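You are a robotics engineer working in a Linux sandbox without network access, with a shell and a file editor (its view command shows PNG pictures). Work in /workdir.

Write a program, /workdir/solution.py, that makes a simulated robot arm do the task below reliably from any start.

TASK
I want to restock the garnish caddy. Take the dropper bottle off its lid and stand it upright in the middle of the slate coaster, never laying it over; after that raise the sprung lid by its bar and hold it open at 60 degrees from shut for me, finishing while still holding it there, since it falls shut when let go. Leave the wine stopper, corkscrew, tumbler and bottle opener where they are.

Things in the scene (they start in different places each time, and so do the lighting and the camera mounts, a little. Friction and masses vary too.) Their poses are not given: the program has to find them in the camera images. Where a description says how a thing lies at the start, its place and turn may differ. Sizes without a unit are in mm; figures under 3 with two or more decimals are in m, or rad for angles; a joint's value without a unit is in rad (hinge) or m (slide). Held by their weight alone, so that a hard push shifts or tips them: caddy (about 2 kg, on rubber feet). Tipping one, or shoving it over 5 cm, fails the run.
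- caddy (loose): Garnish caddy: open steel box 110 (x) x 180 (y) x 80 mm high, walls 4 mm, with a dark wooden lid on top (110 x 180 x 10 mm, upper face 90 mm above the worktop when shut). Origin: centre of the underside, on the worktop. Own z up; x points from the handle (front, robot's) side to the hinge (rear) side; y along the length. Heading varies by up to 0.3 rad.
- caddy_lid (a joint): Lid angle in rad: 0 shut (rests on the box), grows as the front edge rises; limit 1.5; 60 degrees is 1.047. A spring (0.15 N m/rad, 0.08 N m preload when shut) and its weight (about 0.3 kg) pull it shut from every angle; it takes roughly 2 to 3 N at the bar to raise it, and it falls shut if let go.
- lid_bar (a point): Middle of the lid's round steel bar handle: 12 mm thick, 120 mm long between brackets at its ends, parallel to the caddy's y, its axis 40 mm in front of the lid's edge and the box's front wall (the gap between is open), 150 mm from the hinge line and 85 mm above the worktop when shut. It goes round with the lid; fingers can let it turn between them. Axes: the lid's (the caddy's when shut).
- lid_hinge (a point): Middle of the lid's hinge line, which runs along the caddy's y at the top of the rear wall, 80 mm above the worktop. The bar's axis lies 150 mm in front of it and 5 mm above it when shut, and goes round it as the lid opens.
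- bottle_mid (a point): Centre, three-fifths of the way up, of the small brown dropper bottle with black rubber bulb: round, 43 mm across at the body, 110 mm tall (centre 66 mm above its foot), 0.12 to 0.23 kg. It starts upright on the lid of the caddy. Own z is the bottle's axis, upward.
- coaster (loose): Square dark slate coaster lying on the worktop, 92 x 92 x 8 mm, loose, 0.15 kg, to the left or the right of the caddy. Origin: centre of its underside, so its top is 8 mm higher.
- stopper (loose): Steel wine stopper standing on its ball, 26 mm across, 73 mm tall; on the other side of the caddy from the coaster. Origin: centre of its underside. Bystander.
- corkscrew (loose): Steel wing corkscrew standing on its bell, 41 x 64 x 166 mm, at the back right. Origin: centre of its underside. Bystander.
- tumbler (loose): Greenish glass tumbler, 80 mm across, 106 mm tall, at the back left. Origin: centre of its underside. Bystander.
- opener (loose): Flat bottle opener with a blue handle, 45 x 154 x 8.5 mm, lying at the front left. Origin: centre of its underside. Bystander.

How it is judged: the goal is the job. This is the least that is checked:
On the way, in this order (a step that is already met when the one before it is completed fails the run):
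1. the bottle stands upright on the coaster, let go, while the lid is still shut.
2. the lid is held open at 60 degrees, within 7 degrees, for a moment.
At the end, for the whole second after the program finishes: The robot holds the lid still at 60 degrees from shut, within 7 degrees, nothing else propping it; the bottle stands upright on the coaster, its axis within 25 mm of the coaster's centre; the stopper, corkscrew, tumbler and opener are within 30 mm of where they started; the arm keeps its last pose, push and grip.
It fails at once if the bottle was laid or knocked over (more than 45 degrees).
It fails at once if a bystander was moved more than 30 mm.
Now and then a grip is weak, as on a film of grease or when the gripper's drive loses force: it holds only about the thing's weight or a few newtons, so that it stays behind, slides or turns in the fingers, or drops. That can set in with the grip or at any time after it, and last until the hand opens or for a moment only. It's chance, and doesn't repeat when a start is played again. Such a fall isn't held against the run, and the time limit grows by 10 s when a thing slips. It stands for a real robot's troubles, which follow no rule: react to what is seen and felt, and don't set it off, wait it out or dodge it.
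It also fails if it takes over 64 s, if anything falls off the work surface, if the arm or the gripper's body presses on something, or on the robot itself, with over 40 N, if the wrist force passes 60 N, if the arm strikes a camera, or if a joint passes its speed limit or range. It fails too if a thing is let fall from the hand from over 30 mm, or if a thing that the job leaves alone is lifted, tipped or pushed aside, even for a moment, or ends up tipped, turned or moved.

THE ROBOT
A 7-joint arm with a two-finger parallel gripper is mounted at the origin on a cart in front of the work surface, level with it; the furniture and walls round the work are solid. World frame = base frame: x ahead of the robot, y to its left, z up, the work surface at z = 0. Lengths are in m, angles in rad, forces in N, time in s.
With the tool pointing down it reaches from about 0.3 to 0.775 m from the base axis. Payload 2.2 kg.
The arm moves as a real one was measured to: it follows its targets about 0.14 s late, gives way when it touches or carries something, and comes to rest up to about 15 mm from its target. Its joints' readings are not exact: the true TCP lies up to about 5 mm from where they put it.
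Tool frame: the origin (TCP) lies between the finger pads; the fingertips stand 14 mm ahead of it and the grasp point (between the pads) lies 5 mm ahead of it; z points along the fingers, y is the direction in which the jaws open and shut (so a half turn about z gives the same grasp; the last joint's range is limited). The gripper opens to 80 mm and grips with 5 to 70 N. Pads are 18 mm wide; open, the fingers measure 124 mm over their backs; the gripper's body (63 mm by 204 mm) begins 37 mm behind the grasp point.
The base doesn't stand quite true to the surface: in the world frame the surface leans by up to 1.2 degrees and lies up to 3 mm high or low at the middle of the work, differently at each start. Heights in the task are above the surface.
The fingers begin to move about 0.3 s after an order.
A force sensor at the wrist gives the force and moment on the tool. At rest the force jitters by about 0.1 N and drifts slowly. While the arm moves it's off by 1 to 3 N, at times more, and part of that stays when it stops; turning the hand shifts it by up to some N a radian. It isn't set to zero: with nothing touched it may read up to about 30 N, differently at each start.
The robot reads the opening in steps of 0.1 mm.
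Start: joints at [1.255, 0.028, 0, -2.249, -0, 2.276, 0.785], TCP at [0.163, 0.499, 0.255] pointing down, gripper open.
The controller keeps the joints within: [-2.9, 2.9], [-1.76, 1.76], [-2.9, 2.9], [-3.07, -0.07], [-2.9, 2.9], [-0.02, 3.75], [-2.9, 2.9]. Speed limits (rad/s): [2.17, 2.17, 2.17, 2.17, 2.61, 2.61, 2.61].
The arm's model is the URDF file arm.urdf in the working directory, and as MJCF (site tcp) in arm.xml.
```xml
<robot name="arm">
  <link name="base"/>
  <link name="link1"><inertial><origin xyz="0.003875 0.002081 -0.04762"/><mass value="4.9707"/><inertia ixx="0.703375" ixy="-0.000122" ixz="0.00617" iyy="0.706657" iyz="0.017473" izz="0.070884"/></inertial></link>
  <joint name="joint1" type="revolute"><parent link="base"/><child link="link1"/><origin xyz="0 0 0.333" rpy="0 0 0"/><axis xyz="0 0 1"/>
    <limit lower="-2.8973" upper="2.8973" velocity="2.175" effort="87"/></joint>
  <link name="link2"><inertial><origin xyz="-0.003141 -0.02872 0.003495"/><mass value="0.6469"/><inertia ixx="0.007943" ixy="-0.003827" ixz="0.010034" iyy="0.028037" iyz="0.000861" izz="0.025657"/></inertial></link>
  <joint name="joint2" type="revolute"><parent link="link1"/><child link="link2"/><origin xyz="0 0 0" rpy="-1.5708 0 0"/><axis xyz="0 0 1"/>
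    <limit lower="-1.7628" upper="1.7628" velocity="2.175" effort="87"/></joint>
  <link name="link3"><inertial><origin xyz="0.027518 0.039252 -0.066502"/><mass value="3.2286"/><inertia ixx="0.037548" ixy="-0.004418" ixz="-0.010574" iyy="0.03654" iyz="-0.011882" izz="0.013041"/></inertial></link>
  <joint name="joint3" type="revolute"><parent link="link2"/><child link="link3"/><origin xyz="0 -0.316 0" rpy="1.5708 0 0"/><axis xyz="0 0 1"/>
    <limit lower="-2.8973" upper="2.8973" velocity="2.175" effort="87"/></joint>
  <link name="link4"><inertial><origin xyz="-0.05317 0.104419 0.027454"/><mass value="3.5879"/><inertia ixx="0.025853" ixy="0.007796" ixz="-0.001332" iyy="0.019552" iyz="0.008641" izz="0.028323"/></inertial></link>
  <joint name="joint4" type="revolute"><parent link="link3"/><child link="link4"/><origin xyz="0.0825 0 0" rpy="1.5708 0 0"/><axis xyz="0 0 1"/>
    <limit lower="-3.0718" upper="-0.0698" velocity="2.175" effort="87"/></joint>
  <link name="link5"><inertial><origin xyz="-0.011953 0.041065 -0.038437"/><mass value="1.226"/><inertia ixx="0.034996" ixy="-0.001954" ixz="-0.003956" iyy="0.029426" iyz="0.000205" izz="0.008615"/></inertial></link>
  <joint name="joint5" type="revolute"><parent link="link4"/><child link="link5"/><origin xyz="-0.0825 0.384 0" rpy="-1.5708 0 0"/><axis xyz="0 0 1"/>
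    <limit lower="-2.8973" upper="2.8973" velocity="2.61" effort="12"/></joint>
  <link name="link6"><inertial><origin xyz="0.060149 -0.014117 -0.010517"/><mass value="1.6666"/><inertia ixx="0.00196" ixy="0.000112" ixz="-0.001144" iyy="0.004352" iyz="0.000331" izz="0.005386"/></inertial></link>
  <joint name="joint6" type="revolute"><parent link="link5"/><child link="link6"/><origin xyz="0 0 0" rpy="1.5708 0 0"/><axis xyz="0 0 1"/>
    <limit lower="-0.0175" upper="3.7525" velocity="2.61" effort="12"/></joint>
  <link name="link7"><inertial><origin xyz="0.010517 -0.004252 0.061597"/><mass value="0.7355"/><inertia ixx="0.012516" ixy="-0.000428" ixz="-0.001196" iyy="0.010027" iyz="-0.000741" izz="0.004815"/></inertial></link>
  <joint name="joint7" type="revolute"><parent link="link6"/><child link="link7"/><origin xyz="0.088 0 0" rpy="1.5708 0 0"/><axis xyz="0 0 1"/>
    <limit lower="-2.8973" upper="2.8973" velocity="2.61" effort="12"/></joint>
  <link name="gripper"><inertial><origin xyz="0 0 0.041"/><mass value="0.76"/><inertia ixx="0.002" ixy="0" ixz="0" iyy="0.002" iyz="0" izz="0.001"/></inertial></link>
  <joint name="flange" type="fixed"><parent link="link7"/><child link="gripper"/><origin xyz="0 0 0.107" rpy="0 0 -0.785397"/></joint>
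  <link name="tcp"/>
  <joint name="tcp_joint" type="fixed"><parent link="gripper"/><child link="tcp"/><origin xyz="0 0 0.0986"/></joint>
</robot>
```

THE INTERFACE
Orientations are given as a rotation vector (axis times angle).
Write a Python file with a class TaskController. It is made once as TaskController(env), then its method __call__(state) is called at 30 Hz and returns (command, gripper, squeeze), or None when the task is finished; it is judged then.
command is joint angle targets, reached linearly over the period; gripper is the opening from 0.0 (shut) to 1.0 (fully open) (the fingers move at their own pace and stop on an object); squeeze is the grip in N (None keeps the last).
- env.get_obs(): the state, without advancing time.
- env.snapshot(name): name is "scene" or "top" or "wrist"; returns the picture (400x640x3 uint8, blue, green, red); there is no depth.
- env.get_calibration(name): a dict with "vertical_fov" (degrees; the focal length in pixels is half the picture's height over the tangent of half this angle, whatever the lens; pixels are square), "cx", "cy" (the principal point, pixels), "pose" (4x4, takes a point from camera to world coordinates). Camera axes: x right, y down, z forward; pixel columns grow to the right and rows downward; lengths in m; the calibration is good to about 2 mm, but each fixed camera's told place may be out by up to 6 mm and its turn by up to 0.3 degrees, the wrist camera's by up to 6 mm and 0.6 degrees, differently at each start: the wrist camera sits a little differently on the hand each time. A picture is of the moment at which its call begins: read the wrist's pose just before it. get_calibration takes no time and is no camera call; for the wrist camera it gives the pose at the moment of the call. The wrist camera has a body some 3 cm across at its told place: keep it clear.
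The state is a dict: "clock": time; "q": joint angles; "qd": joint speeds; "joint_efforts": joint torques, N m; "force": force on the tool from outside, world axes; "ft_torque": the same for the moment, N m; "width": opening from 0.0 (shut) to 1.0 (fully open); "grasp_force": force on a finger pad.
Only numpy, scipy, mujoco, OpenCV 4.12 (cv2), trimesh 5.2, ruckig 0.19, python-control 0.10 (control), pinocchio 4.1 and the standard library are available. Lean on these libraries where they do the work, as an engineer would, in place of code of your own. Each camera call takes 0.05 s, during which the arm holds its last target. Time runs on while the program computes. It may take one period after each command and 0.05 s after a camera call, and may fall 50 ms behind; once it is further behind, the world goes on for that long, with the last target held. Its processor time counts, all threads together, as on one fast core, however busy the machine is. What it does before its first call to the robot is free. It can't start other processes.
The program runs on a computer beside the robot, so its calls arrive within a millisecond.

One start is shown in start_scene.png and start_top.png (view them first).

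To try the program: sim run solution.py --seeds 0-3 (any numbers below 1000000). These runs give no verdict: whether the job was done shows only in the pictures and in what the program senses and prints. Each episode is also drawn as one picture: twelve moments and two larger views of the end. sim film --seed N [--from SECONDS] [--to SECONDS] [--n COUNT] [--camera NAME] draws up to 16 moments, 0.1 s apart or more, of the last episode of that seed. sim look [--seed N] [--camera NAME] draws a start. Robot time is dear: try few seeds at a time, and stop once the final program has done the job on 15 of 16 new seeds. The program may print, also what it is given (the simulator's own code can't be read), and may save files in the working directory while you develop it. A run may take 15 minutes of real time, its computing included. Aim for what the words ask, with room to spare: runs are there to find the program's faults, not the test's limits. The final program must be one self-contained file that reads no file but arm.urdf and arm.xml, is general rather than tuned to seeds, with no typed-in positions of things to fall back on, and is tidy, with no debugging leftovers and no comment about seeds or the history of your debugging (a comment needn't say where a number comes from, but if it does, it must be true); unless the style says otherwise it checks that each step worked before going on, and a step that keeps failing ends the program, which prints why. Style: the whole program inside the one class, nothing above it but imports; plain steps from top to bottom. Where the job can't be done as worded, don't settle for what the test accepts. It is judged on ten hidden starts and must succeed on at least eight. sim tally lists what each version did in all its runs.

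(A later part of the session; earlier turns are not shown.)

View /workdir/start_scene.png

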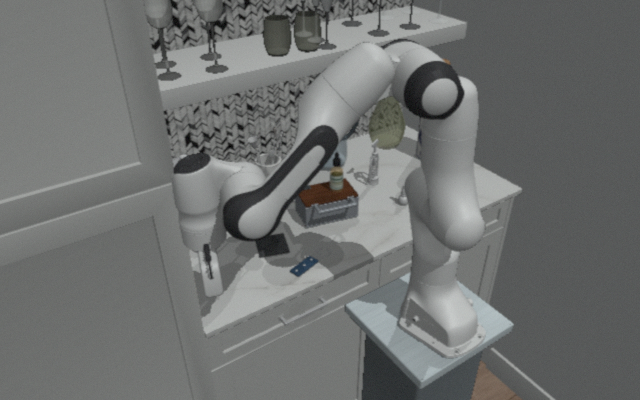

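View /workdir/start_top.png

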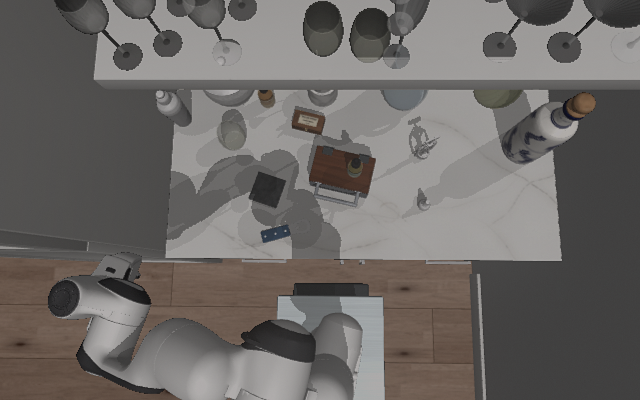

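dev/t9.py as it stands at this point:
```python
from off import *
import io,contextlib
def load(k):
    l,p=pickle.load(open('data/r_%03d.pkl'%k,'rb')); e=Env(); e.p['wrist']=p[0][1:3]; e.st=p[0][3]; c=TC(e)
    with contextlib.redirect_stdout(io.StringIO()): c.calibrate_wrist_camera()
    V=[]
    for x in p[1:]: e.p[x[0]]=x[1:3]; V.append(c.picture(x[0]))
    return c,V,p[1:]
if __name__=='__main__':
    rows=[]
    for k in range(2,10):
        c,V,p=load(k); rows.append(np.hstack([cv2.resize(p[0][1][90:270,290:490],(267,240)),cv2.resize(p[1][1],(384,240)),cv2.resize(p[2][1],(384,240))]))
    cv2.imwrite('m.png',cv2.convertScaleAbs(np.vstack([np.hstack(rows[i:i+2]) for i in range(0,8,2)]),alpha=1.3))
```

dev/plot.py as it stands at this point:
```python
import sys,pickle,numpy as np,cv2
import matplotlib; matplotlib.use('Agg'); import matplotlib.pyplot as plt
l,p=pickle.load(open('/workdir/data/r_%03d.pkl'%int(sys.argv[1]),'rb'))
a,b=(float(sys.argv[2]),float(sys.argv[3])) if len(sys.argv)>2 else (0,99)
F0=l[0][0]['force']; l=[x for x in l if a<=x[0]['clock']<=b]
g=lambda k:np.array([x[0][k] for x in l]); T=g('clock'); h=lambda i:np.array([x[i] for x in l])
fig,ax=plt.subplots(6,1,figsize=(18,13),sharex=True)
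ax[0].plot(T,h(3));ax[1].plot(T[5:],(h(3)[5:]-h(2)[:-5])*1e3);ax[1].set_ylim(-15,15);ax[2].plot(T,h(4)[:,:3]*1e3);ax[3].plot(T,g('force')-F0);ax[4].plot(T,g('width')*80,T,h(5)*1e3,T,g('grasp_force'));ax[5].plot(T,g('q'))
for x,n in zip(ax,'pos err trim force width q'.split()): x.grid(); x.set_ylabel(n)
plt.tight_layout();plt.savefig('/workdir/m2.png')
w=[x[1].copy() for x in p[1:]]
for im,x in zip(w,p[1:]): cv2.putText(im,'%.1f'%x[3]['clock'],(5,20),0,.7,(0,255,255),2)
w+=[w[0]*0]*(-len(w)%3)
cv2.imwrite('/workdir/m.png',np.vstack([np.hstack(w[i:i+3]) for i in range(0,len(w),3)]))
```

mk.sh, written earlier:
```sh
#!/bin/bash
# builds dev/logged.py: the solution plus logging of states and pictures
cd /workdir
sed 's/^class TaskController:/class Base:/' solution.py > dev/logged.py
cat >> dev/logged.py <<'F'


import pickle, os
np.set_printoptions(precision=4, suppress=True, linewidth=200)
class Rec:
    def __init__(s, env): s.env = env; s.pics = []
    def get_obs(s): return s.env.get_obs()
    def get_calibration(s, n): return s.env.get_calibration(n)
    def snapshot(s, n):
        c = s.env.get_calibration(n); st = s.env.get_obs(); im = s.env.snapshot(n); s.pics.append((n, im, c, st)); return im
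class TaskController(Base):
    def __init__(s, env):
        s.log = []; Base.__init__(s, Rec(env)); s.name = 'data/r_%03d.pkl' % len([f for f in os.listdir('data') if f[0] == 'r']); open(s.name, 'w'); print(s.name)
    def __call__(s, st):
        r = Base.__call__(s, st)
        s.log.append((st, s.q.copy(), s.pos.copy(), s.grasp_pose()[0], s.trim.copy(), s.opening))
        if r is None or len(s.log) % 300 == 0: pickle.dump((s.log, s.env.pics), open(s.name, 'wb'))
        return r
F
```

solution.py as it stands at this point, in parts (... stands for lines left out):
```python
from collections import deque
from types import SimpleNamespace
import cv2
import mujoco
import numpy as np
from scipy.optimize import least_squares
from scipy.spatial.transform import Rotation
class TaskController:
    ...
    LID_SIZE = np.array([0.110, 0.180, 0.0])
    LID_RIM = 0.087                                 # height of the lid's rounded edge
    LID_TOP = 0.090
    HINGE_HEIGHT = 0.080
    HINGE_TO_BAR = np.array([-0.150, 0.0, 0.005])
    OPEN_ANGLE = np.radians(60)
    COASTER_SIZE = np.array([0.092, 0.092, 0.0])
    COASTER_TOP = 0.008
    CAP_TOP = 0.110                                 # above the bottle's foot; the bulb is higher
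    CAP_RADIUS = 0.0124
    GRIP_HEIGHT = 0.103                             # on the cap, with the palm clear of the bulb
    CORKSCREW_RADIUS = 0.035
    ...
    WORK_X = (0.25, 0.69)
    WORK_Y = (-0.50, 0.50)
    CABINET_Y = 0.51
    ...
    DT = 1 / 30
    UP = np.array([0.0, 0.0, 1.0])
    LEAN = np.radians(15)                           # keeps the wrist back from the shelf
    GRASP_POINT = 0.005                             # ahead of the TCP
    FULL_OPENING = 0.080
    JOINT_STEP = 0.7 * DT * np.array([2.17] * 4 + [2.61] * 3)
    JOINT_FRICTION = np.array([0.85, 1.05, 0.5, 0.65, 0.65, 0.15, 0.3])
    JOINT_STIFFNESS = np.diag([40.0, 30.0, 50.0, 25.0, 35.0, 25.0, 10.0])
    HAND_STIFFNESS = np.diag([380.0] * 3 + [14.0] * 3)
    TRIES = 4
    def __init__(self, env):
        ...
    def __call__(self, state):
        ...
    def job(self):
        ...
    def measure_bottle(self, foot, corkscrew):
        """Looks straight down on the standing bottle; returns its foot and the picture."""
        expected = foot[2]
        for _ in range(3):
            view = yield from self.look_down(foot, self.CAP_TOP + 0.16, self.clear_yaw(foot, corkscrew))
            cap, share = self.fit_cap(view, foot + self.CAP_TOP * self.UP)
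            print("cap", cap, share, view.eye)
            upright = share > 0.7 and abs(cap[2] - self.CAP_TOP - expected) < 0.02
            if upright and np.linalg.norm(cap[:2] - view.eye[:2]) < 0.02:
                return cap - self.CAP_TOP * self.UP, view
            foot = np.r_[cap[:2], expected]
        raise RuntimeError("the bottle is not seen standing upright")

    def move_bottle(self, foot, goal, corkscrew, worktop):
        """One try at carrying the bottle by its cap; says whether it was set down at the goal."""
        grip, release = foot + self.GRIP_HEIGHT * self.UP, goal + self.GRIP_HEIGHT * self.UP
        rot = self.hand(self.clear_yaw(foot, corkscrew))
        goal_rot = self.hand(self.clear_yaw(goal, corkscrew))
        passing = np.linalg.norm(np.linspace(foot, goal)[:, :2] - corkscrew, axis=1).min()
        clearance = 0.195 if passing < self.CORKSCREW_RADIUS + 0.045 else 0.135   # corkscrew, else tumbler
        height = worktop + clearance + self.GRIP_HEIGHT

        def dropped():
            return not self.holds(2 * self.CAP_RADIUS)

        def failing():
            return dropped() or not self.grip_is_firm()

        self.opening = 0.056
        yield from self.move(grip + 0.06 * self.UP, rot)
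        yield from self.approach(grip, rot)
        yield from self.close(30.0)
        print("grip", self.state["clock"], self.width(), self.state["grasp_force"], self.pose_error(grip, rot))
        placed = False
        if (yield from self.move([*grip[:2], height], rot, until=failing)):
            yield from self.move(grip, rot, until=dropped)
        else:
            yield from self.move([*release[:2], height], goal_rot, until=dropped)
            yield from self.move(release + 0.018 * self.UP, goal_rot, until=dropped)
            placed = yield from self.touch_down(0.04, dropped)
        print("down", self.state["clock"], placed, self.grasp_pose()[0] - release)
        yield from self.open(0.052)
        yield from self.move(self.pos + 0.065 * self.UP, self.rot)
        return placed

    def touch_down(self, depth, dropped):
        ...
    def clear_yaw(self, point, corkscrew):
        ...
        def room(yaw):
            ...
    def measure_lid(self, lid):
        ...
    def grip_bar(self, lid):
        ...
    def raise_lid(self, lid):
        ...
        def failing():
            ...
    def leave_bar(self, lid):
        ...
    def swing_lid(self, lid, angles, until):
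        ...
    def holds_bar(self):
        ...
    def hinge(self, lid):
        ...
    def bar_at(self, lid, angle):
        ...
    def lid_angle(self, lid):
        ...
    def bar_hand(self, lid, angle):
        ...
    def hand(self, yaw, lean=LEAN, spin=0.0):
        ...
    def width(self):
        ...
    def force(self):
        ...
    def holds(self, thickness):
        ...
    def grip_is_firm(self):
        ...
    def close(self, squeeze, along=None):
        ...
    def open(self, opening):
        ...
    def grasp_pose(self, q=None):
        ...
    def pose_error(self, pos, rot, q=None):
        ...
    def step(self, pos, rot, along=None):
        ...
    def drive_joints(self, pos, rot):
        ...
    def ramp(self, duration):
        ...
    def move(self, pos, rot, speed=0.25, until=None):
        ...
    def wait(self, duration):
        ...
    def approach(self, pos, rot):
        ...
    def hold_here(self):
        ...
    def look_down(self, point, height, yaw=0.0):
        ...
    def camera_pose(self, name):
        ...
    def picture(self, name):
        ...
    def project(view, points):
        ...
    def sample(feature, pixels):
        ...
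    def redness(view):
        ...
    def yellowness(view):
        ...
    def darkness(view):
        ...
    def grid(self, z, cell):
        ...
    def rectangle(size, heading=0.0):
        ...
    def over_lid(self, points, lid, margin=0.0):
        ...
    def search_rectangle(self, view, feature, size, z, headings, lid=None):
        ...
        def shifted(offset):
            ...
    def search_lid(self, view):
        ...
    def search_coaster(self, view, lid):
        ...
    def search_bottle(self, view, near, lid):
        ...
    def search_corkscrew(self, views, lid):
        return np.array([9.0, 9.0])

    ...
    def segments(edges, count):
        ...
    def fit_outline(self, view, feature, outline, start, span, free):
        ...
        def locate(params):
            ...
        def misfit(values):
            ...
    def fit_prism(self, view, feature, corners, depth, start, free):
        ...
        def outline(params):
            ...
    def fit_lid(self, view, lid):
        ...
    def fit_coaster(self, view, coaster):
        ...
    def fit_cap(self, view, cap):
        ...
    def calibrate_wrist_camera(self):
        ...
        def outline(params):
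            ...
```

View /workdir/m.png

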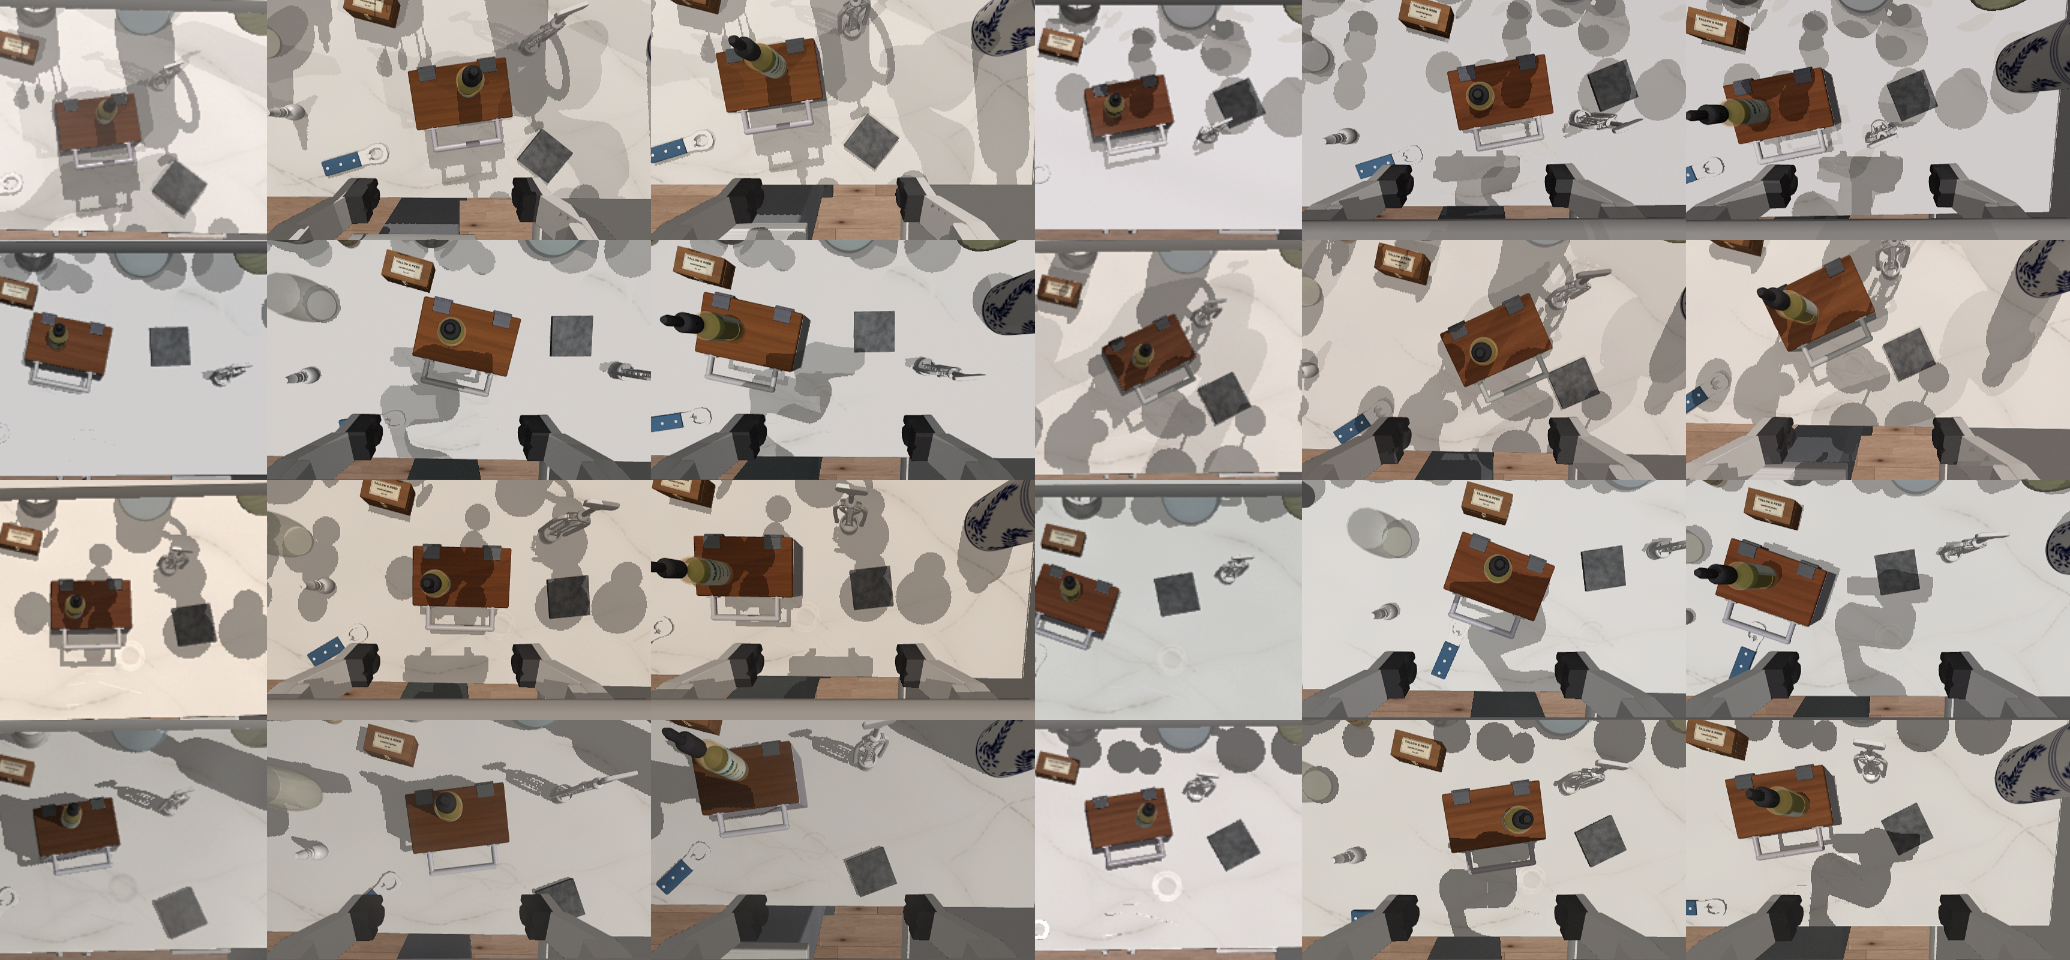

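```bash
cd /workdir; python3 - <<'E'
s=open('solution.py').read()
s=s.replace('''        return np.array([9.0, 9.0])
''','''        """Where, to the right of the caddy, an upright line shows fine detail in every view."""
        grid = self.grid(lid[2] - self.LID_RIM, 0.005)
        scores = []
        for view in views:
            dark, kernel = self.darkness(view), np.ones((5, 5), np.uint8)
            detail = cv2.morphologyEx(dark, cv2.MORPH_CLOSE, kernel) - cv2.morphologyEx(dark, cv2.MORPH_OPEN, kernel)
            detail = cv2.GaussianBlur(np.minimum(detail, 0.3), None, 0.008 * view.focal / view.eye[2])
            pixels = [self.project(view, grid + z * self.UP) for z in np.linspace(0.02, 0.13, 8)]
            inside = np.all((pixels[2] >= 0) & (pixels[2] < dark.shape[::-1]), axis=2)
            scores.append(np.where(inside, np.mean([self.sample(detail, p) for p in pixels], axis=0), np.inf))
        seen_twice = np.isfinite(scores).sum(axis=0) >= 2
        beside = (grid[..., 1] < lid[1] - 0.08) & ~self.over_lid(grid, lid, 0.02)
        score = np.where(seen_twice & beside, np.min(scores, axis=0), 0.0)
        self.dbg = score
        return grid.reshape(-1, 3)[score.argmax(), :2]
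''')
open('solution.py','w').write(s)
E
cd dev; cat > t10.py <<'E'
from t9 import *
rows=[]
for k in map(int,sys.argv[1:]):
    c,V,p=load(k); lid=c.search_lid(V[0]); t=time.process_time(); x=c.search_corkscrew(V[:3],lid); S=c.dbg; g=c.grid(0,.005); co=c.search_coaster(V[0],lid)
    print(k,x,S.max().round(3),S[np.linalg.norm(g[...,:2]-x,axis=2)>.06].max().round(3),round(time.process_time()-t,2),'yaw',round(c.clear_yaw(co[:3],x),2),(x-co[:2]).round(3))
    ims=[]
    for v,q in zip(V[:3],p):
        im=q[1].copy(); a=c.project(v,np.array([[*x,0],[*x,.166]])).astype(int); cv2.line(im,a[0],a[1],(0,255,0)); ims.append(im)
    rows.append(np.hstack([cv2.resize(cv2.applyColorMap(np.uint8(np.clip(S[::-1,::-1][:,90:]*1000,0,255)),2),(267,240)),cv2.resize(ims[1],(384,240)),cv2.resize(ims[2],(384,240))]))
rows+=[rows[0]*0]*(len(rows)%2)
cv2.imwrite('m.png',np.vstack([np.hstack(rows[i:i+2]) for i in range(0,len(rows),2)]))
E
python3 t10.py 0 1 2 3 4 5 6 7 8 9
```

View /workdir/m.png

```text
0 [ 0.62 -0.3 ] 0.208 0.148 0.07 yaw -0.4 [ 0.079 -0.061]
1 [ 0.59 -0.27] 0.09 0.051 0.09 yaw 0.0 [ 0.109 -0.61 ]
2 [ 0.61  -0.275] 0.168 0.072 0.08 yaw 0.0 [0.252 0.042]
3 [ 0.47 -0.26] 0.248 0.13 0.09 yaw -0.7 [-0.077  0.072]
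4 [ 0.48  -0.405] 0.19 0.118 0.06 yaw 0.6 [-0.079 -0.121]
5 [ 0.615 -0.27 ] 0.175 0.091 0.06 yaw 0.0 [0.179 0.035]
6 [ 0.605 -0.27 ] 0.188 0.074 0.06 yaw 0.0 [0.133 0.071]
7 [ 0.605 -0.335] 0.163 0.124 0.06 yaw -0.4 [ 0.046 -0.138]
8 [ 0.58 -0.29] 0.152 0.075 0.06 yaw 0.0 [0.237 0.027]
9 [ 0.61  -0.245] 0.173 0.059 0.06 yaw 0.0 [0.114 0.099]
```

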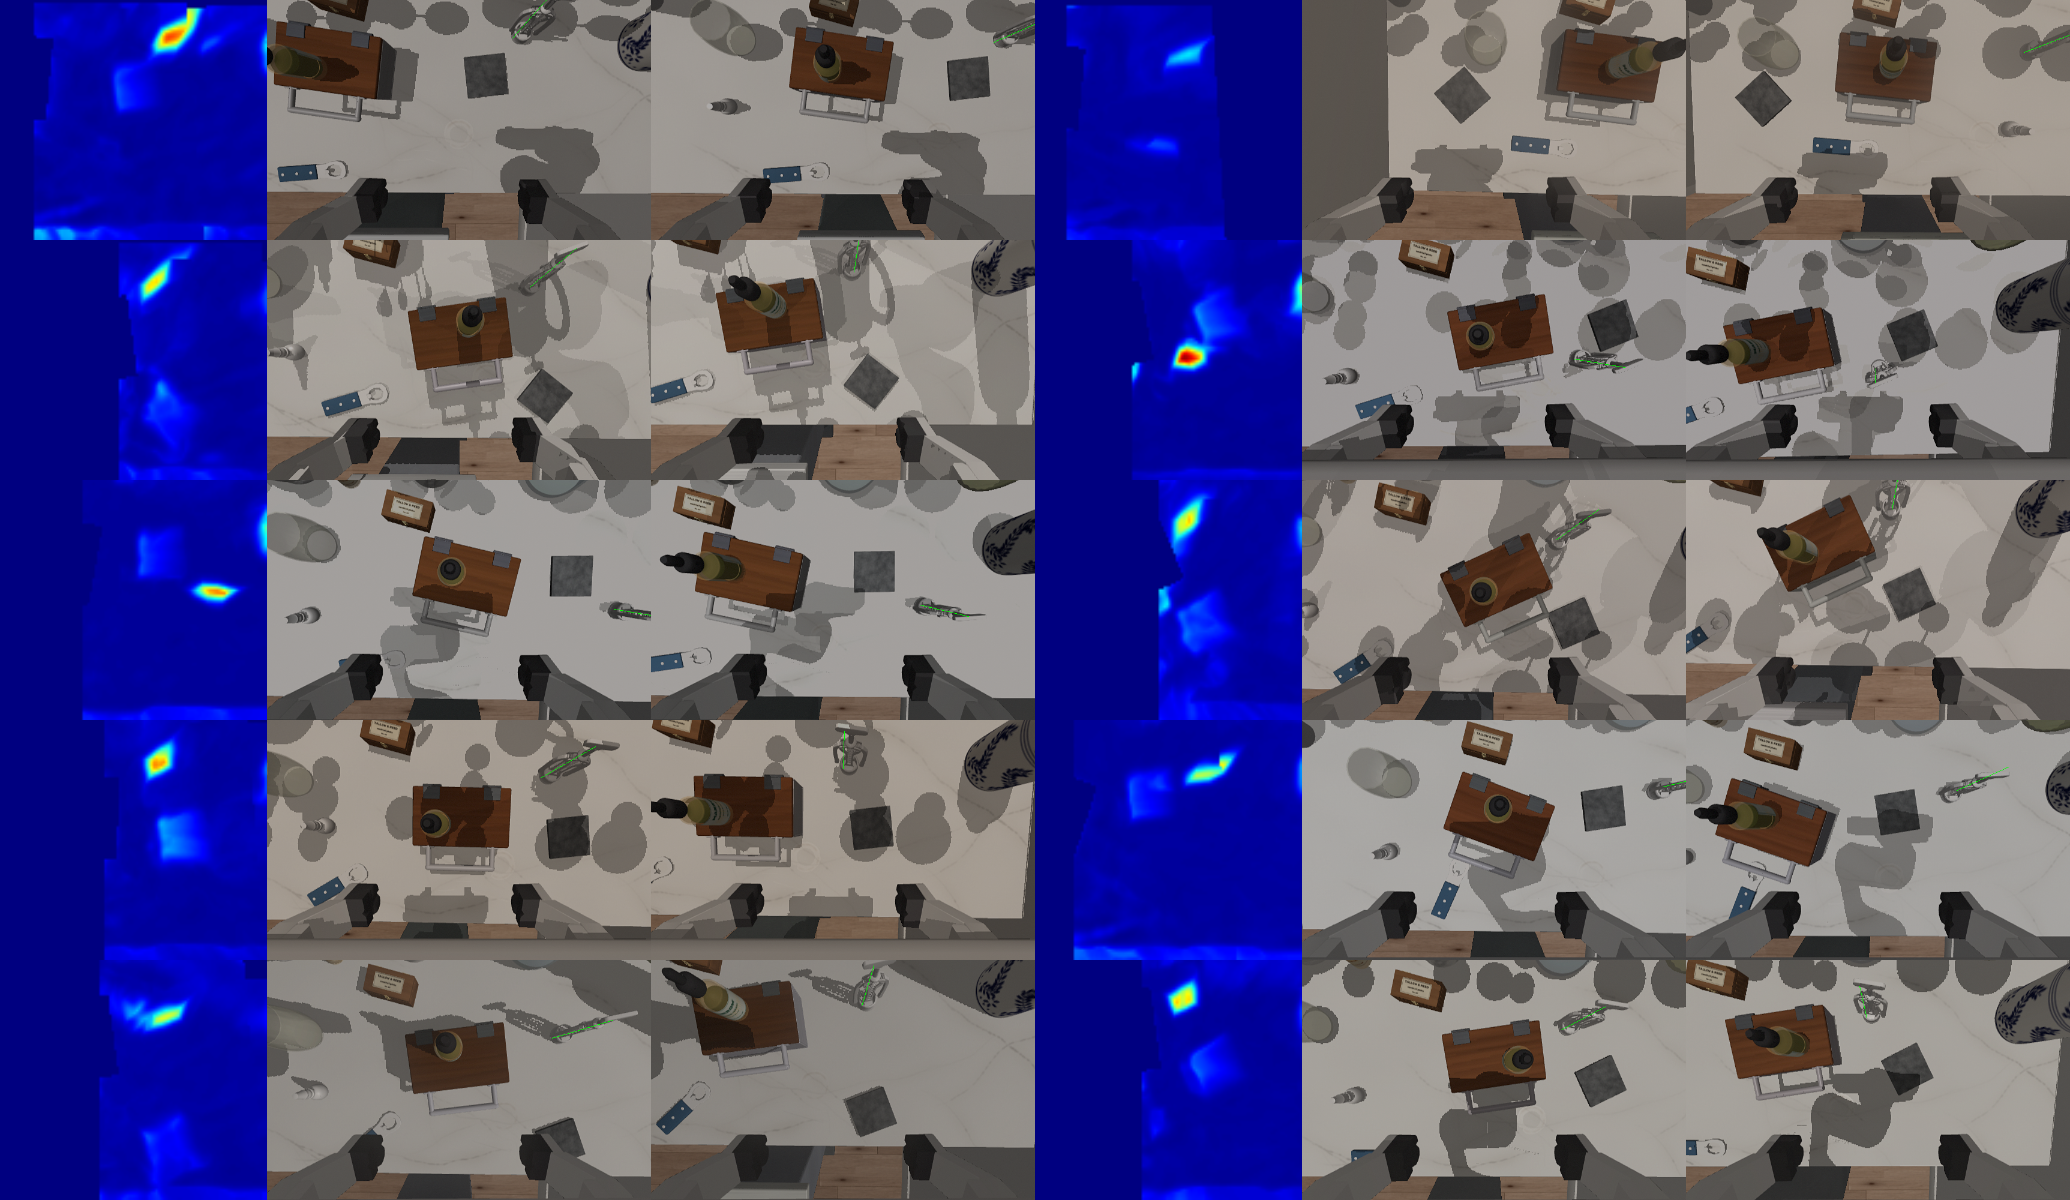

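```bash
cd /workdir; python3 - <<'E'
s=open('solution.py').read()
s=s.replace("(pixels[2] >= 0) & (pixels[2] < dark.shape[::-1])","(pixels[0] >= 0) & (pixels[0] < dark.shape[::-1])")
s=s.replace('''        beside = (grid[..., 1] < lid[1] - 0.08) & ~self.over_lid(grid, lid, 0.02)
        score = np.where(seen_twice & beside, np.min(scores, axis=0), 0.0)
''','''        right = (grid[..., 1] < lid[1] - 0.08) & (grid[..., 1] > self.WORK_Y[0] + 0.04)
        on_caddy = self.over_lid(grid, lid, 0.02) | (np.linalg.norm(grid - self.bar_at(lid, 0.0), axis=2) > 9)
        on_caddy |= np.linalg.norm((grid - self.bar_at(lid, 0.0))[..., :2], axis=2) < 0.09
        score = np.where(seen_twice & right & ~on_caddy, np.min(scores, axis=0), 0.0)
''').replace(" | (np.linalg.norm(grid - self.bar_at(lid, 0.0), axis=2) > 9)","")
s=s.replace("self.CAP_TOP + 0.16,","self.CAP_TOP + 0.17,").replace("self.pos + 0.065 * self.UP","self.pos + 0.075 * self.UP").replace("grip + 0.06 * self.UP","grip + 0.07 * self.UP")
s=s.replace("        self.dbg = score\n","        self.dbg = score; print('cork', grid.reshape(-1, 3)[score.argmax(), :2], score.max())\n")
open('solution.py','w').write(s)
E
(cd dev; python3 t10.py 0 1 2 3 4 5 6 7 8 9 | grep -v cork); dev/mk.sh; sim run dev/logged.py --seeds 24,28,21,50
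```

```text
0 [ 0.62 -0.3 ] 0.208 0.098 0.07 yaw -0.4 [ 0.079 -0.061]
1 [ 0.59 -0.27] 0.09 0.049 0.07 yaw 0.0 [ 0.109 -0.61 ]
2 [ 0.61  -0.275] 0.168 0.072 0.06 yaw 0.0 [0.252 0.042]
3 [ 0.47 -0.26] 0.248 0.069 0.06 yaw -0.7 [-0.077  0.072]
4 [ 0.48  -0.405] 0.19 0.053 0.06 yaw 0.6 [-0.079 -0.121]
5 [ 0.615 -0.27 ] 0.175 0.062 0.06 yaw 0.0 [0.179 0.035]
6 [ 0.605 -0.27 ] 0.188 0.074 0.06 yaw 0.0 [0.133 0.071]
7 [ 0.585 -0.29 ] 0.143 0.064 0.06 yaw -1.2 [ 0.026 -0.093]
8 [ 0.58 -0.29] 0.152 0.075 0.06 yaw 0.0 [0.237 0.027]
9 [ 0.61  -0.245] 0.173 0.059 0.06 yaw 0.0 [0.114 0.099]
seed 24: ran (28.08 s)
  peaks (forces smoothed over 0.04 s; joint_speed as a share of its limit): {'wrist_N': 5.95, 'joint_speed': 0.71}
  printed:
    data/r_011.pkl
    mount [-3.8801  4.1845 -3.5402] -0.0051319206672757935 1.0
    lid [ 0.525  -0.084   0.0864  0.1854] 0.95
    coaster [ 0.5477 -0.344   0.0074  0.3867] 1.0
    bottle [ 0.511  -0.056   0.0894] 0.01576449
    cork [ 0.47 -0.26] 0.24819185
    cap [ 0.5136 -0.0518  0.2023] 1.0 [ 0.5108 -0.0582  0.3704]
    grip 9.1167 0.02404173913043478 29.9834399856627 [-0.0005  0.0001 -0.      0.0015  0.0001  0.0004]
    down 13.2833 True [ 0.0007 -0.0002  0.0002]
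    cap [ 0.5502 -0.3449  0.1167] 1.0 [ 0.5467 -0.3432  0.2875]
    coaster [ 0.5489 -0.3456  0.0074  0.3866] 1.0
    lid [ 0.5244 -0.0844  0.0864  0.1853] 0.725
    bar 22.5167 0.011464347826086956 [ 0.9051 -0.8369 -0.7599] [-0.0014  0.0004 -0.0002 -0.0005  0.0008 -0.0001]
    end 26.6833 [-0.0037 -0.0029  0.008 ] [-2.5469 -1.3947 -1.5933] 0.011130434782608696
    Done: the bottle stands on the coaster and the lid is held at 60 degrees.
seed 28: ran (24.45 s)
  peaks (forces smoothed over 0.04 s; joint_speed as a share of its limit): {'wrist_N': 5.54, 'joint_speed': 0.63}
  printed:
    data/r_013.pkl
    mount [-1.6741  2.1648 -3.6778] 0.0026081156832484134 1.0
    lid [ 0.5428  0.1647  0.0917 -0.0771] 0.95
    coaster [0.3817 0.3714 0.0127 1.345 ] 1.0
    bottle [0.538  0.187  0.0947] 0.015666064
    cork [0.665 0.08 ] 0.14079164
    cap [0.5442 0.1898 0.207 ] 1.0 [0.5383 0.188  0.3763]
    grip 7.9167 0.02404173913043478 29.999434053897858 [-0.0003 -0.0001 -0.0002  0.0003  0.0002 -0.0001]
    down 11.5167 True [ 0.0005 -0.0003  0.0014]
    cap [0.3827 0.3708 0.1242] 1.0 [0.3811 0.3715 0.2926]
    coaster [0.3804 0.3724 0.0127 1.3439] 1.0
    lid [ 0.5416  0.1663  0.0923 -0.0738] 0.875
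    bar 18.8833 0.011464347826086956 [-1.4822  0.377  -0.4268] [ 0.0003 -0.0008  0.0003  0.0014 -0.0023 -0.001 ]
    end 23.05 [-0.0044  0.0006  0.0076] [-3.1172  0.1221 -1.2387] 0.01057391304347826
    Done: the bottle stands on the coaster and the lid is held at 60 degrees.
seed 21: ran (28.2 s, 0.05 s of it while the program computed)
  peaks (forces smoothed over 0.04 s; joint_speed as a share of its limit): {'wrist_N': 3.74, 'joint_speed': 0.65}
  printed:
    data/r_010.pkl
    mount [-1.4697 -0.5319  0.046 ] 0.0029604350916477644 0.984375
    lid [ 0.502   0.1097  0.0871 -0.4279] 0.925
    coaster [ 0.3571 -0.3904  0.0081  0.5296] 0.8125
    bottle [0.496  0.112  0.0901] 0.015324246
    cork [ 0.58 -0.3 ] 0.20297375
    cap [0.5039 0.1088 0.2021] 1.0 [0.4979 0.1076 0.3695]
    grip 10.0667 0.02404173913043478 30.002371649025008 [-0.0004 -0.     -0.0002  0.0006  0.0003 -0.0001]
    down 14.3333 True [ 0.0007 -0.0002  0.0071]
    cap [ 0.3588 -0.3902  0.1261] 1.0 [ 0.3558 -0.3896  0.2869]
    coaster [ 0.3594 -0.3869  0.0081  0.5282] 0.5375
    lid [ 0.5021  0.1109  0.0901 -0.4239] 0.7875
    bar 22.6333 0.011464347826086956 [ 0.761  -0.5667 -0.896 ] [-0.0007 -0.0004  0.      0.0001  0.0005 -0.0004]
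    end 26.8 [-0.0016  0.0032  0.0047] [-2.4533  1.1322 -1.4463] 0.01090782608695652
    Done: the bottle stands on the coaster and the lid is held at 60 degrees.
seed 50: ran (25.82 s)
  peaks (forces smoothed over 0.04 s; joint_speed as a share of its limit): {'wrist_N': 5.53, 'joint_speed': 0.71}
  printed:
    data/r_012.pkl
    mount [ 0.0675 -3.4477 -0.6954] 0.004393844263321724 1.0
    lid [ 0.5709 -0.0071  0.0831  0.137 ] 0.95
    coaster [ 0.5396  0.3488  0.0041 -0.0904] 0.8125
    bottle [ 0.568  -0.011   0.0861] 0.02040216
    cork [ 0.62 -0.29] 0.16161153
    cap [ 0.5767 -0.0153  0.1983] 1.0 [ 0.5685 -0.0107  0.3674]
    grip 8.35 0.02404173913043478 29.996636701980606 [-0.0005  0.0004 -0.0002  0.0009  0.0002  0.0004]
    down 12.05 True [ 0.0007 -0.0001  0.0077]
    cap [0.541  0.3489 0.1223] 1.0 [0.5397 0.3477 0.2845]
    coaster [ 0.5396  0.3476  0.0041 -0.0937] 0.625
    lid [ 0.5707 -0.0094  0.0831  0.1313] 0.8375
    bar 20.25 0.011464347826086956 [ 0.3026 -0.3149 -0.3787] [-0.0021  0.0002 -0.0004  0.0005  0.0018  0.0006]
    end 24.4167 [-0.0025 -0.002   0.0045] [-2.9119 -0.8622 -1.1729] 0.011464347826086956
    Done: the bottle stands on the coaster and the lid is held at 60 degrees.
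seed 21 drawn, picture: /workdir/pics/film_16_21.png
seed 24 drawn, picture: /workdir/pics/film_16_24.png
seed 28 drawn, picture: /workdir/pics/film_16_28.png
seed 50 drawn, picture: /workdir/pics/film_16_50.png
4 run
```

View /workdir/pics/film_16_24.png

```bash
cd /workdir; python3 dev/plot.py 13; python3 -c "
import pickle,cv2,numpy as np
R=[]
for k in (10,11,12,13):
    l,p=pickle.load(open('data/r_%03d.pkl'%k,'rb')); R.append(np.hstack([p[-4][1],p[-2][1],p[-1][1]]))
cv2.imwrite('m.png',cv2.convertScaleAbs(np.vstack(R),alpha=1.3))"
```

View /workdir/m2.png

View /workdir/m.png

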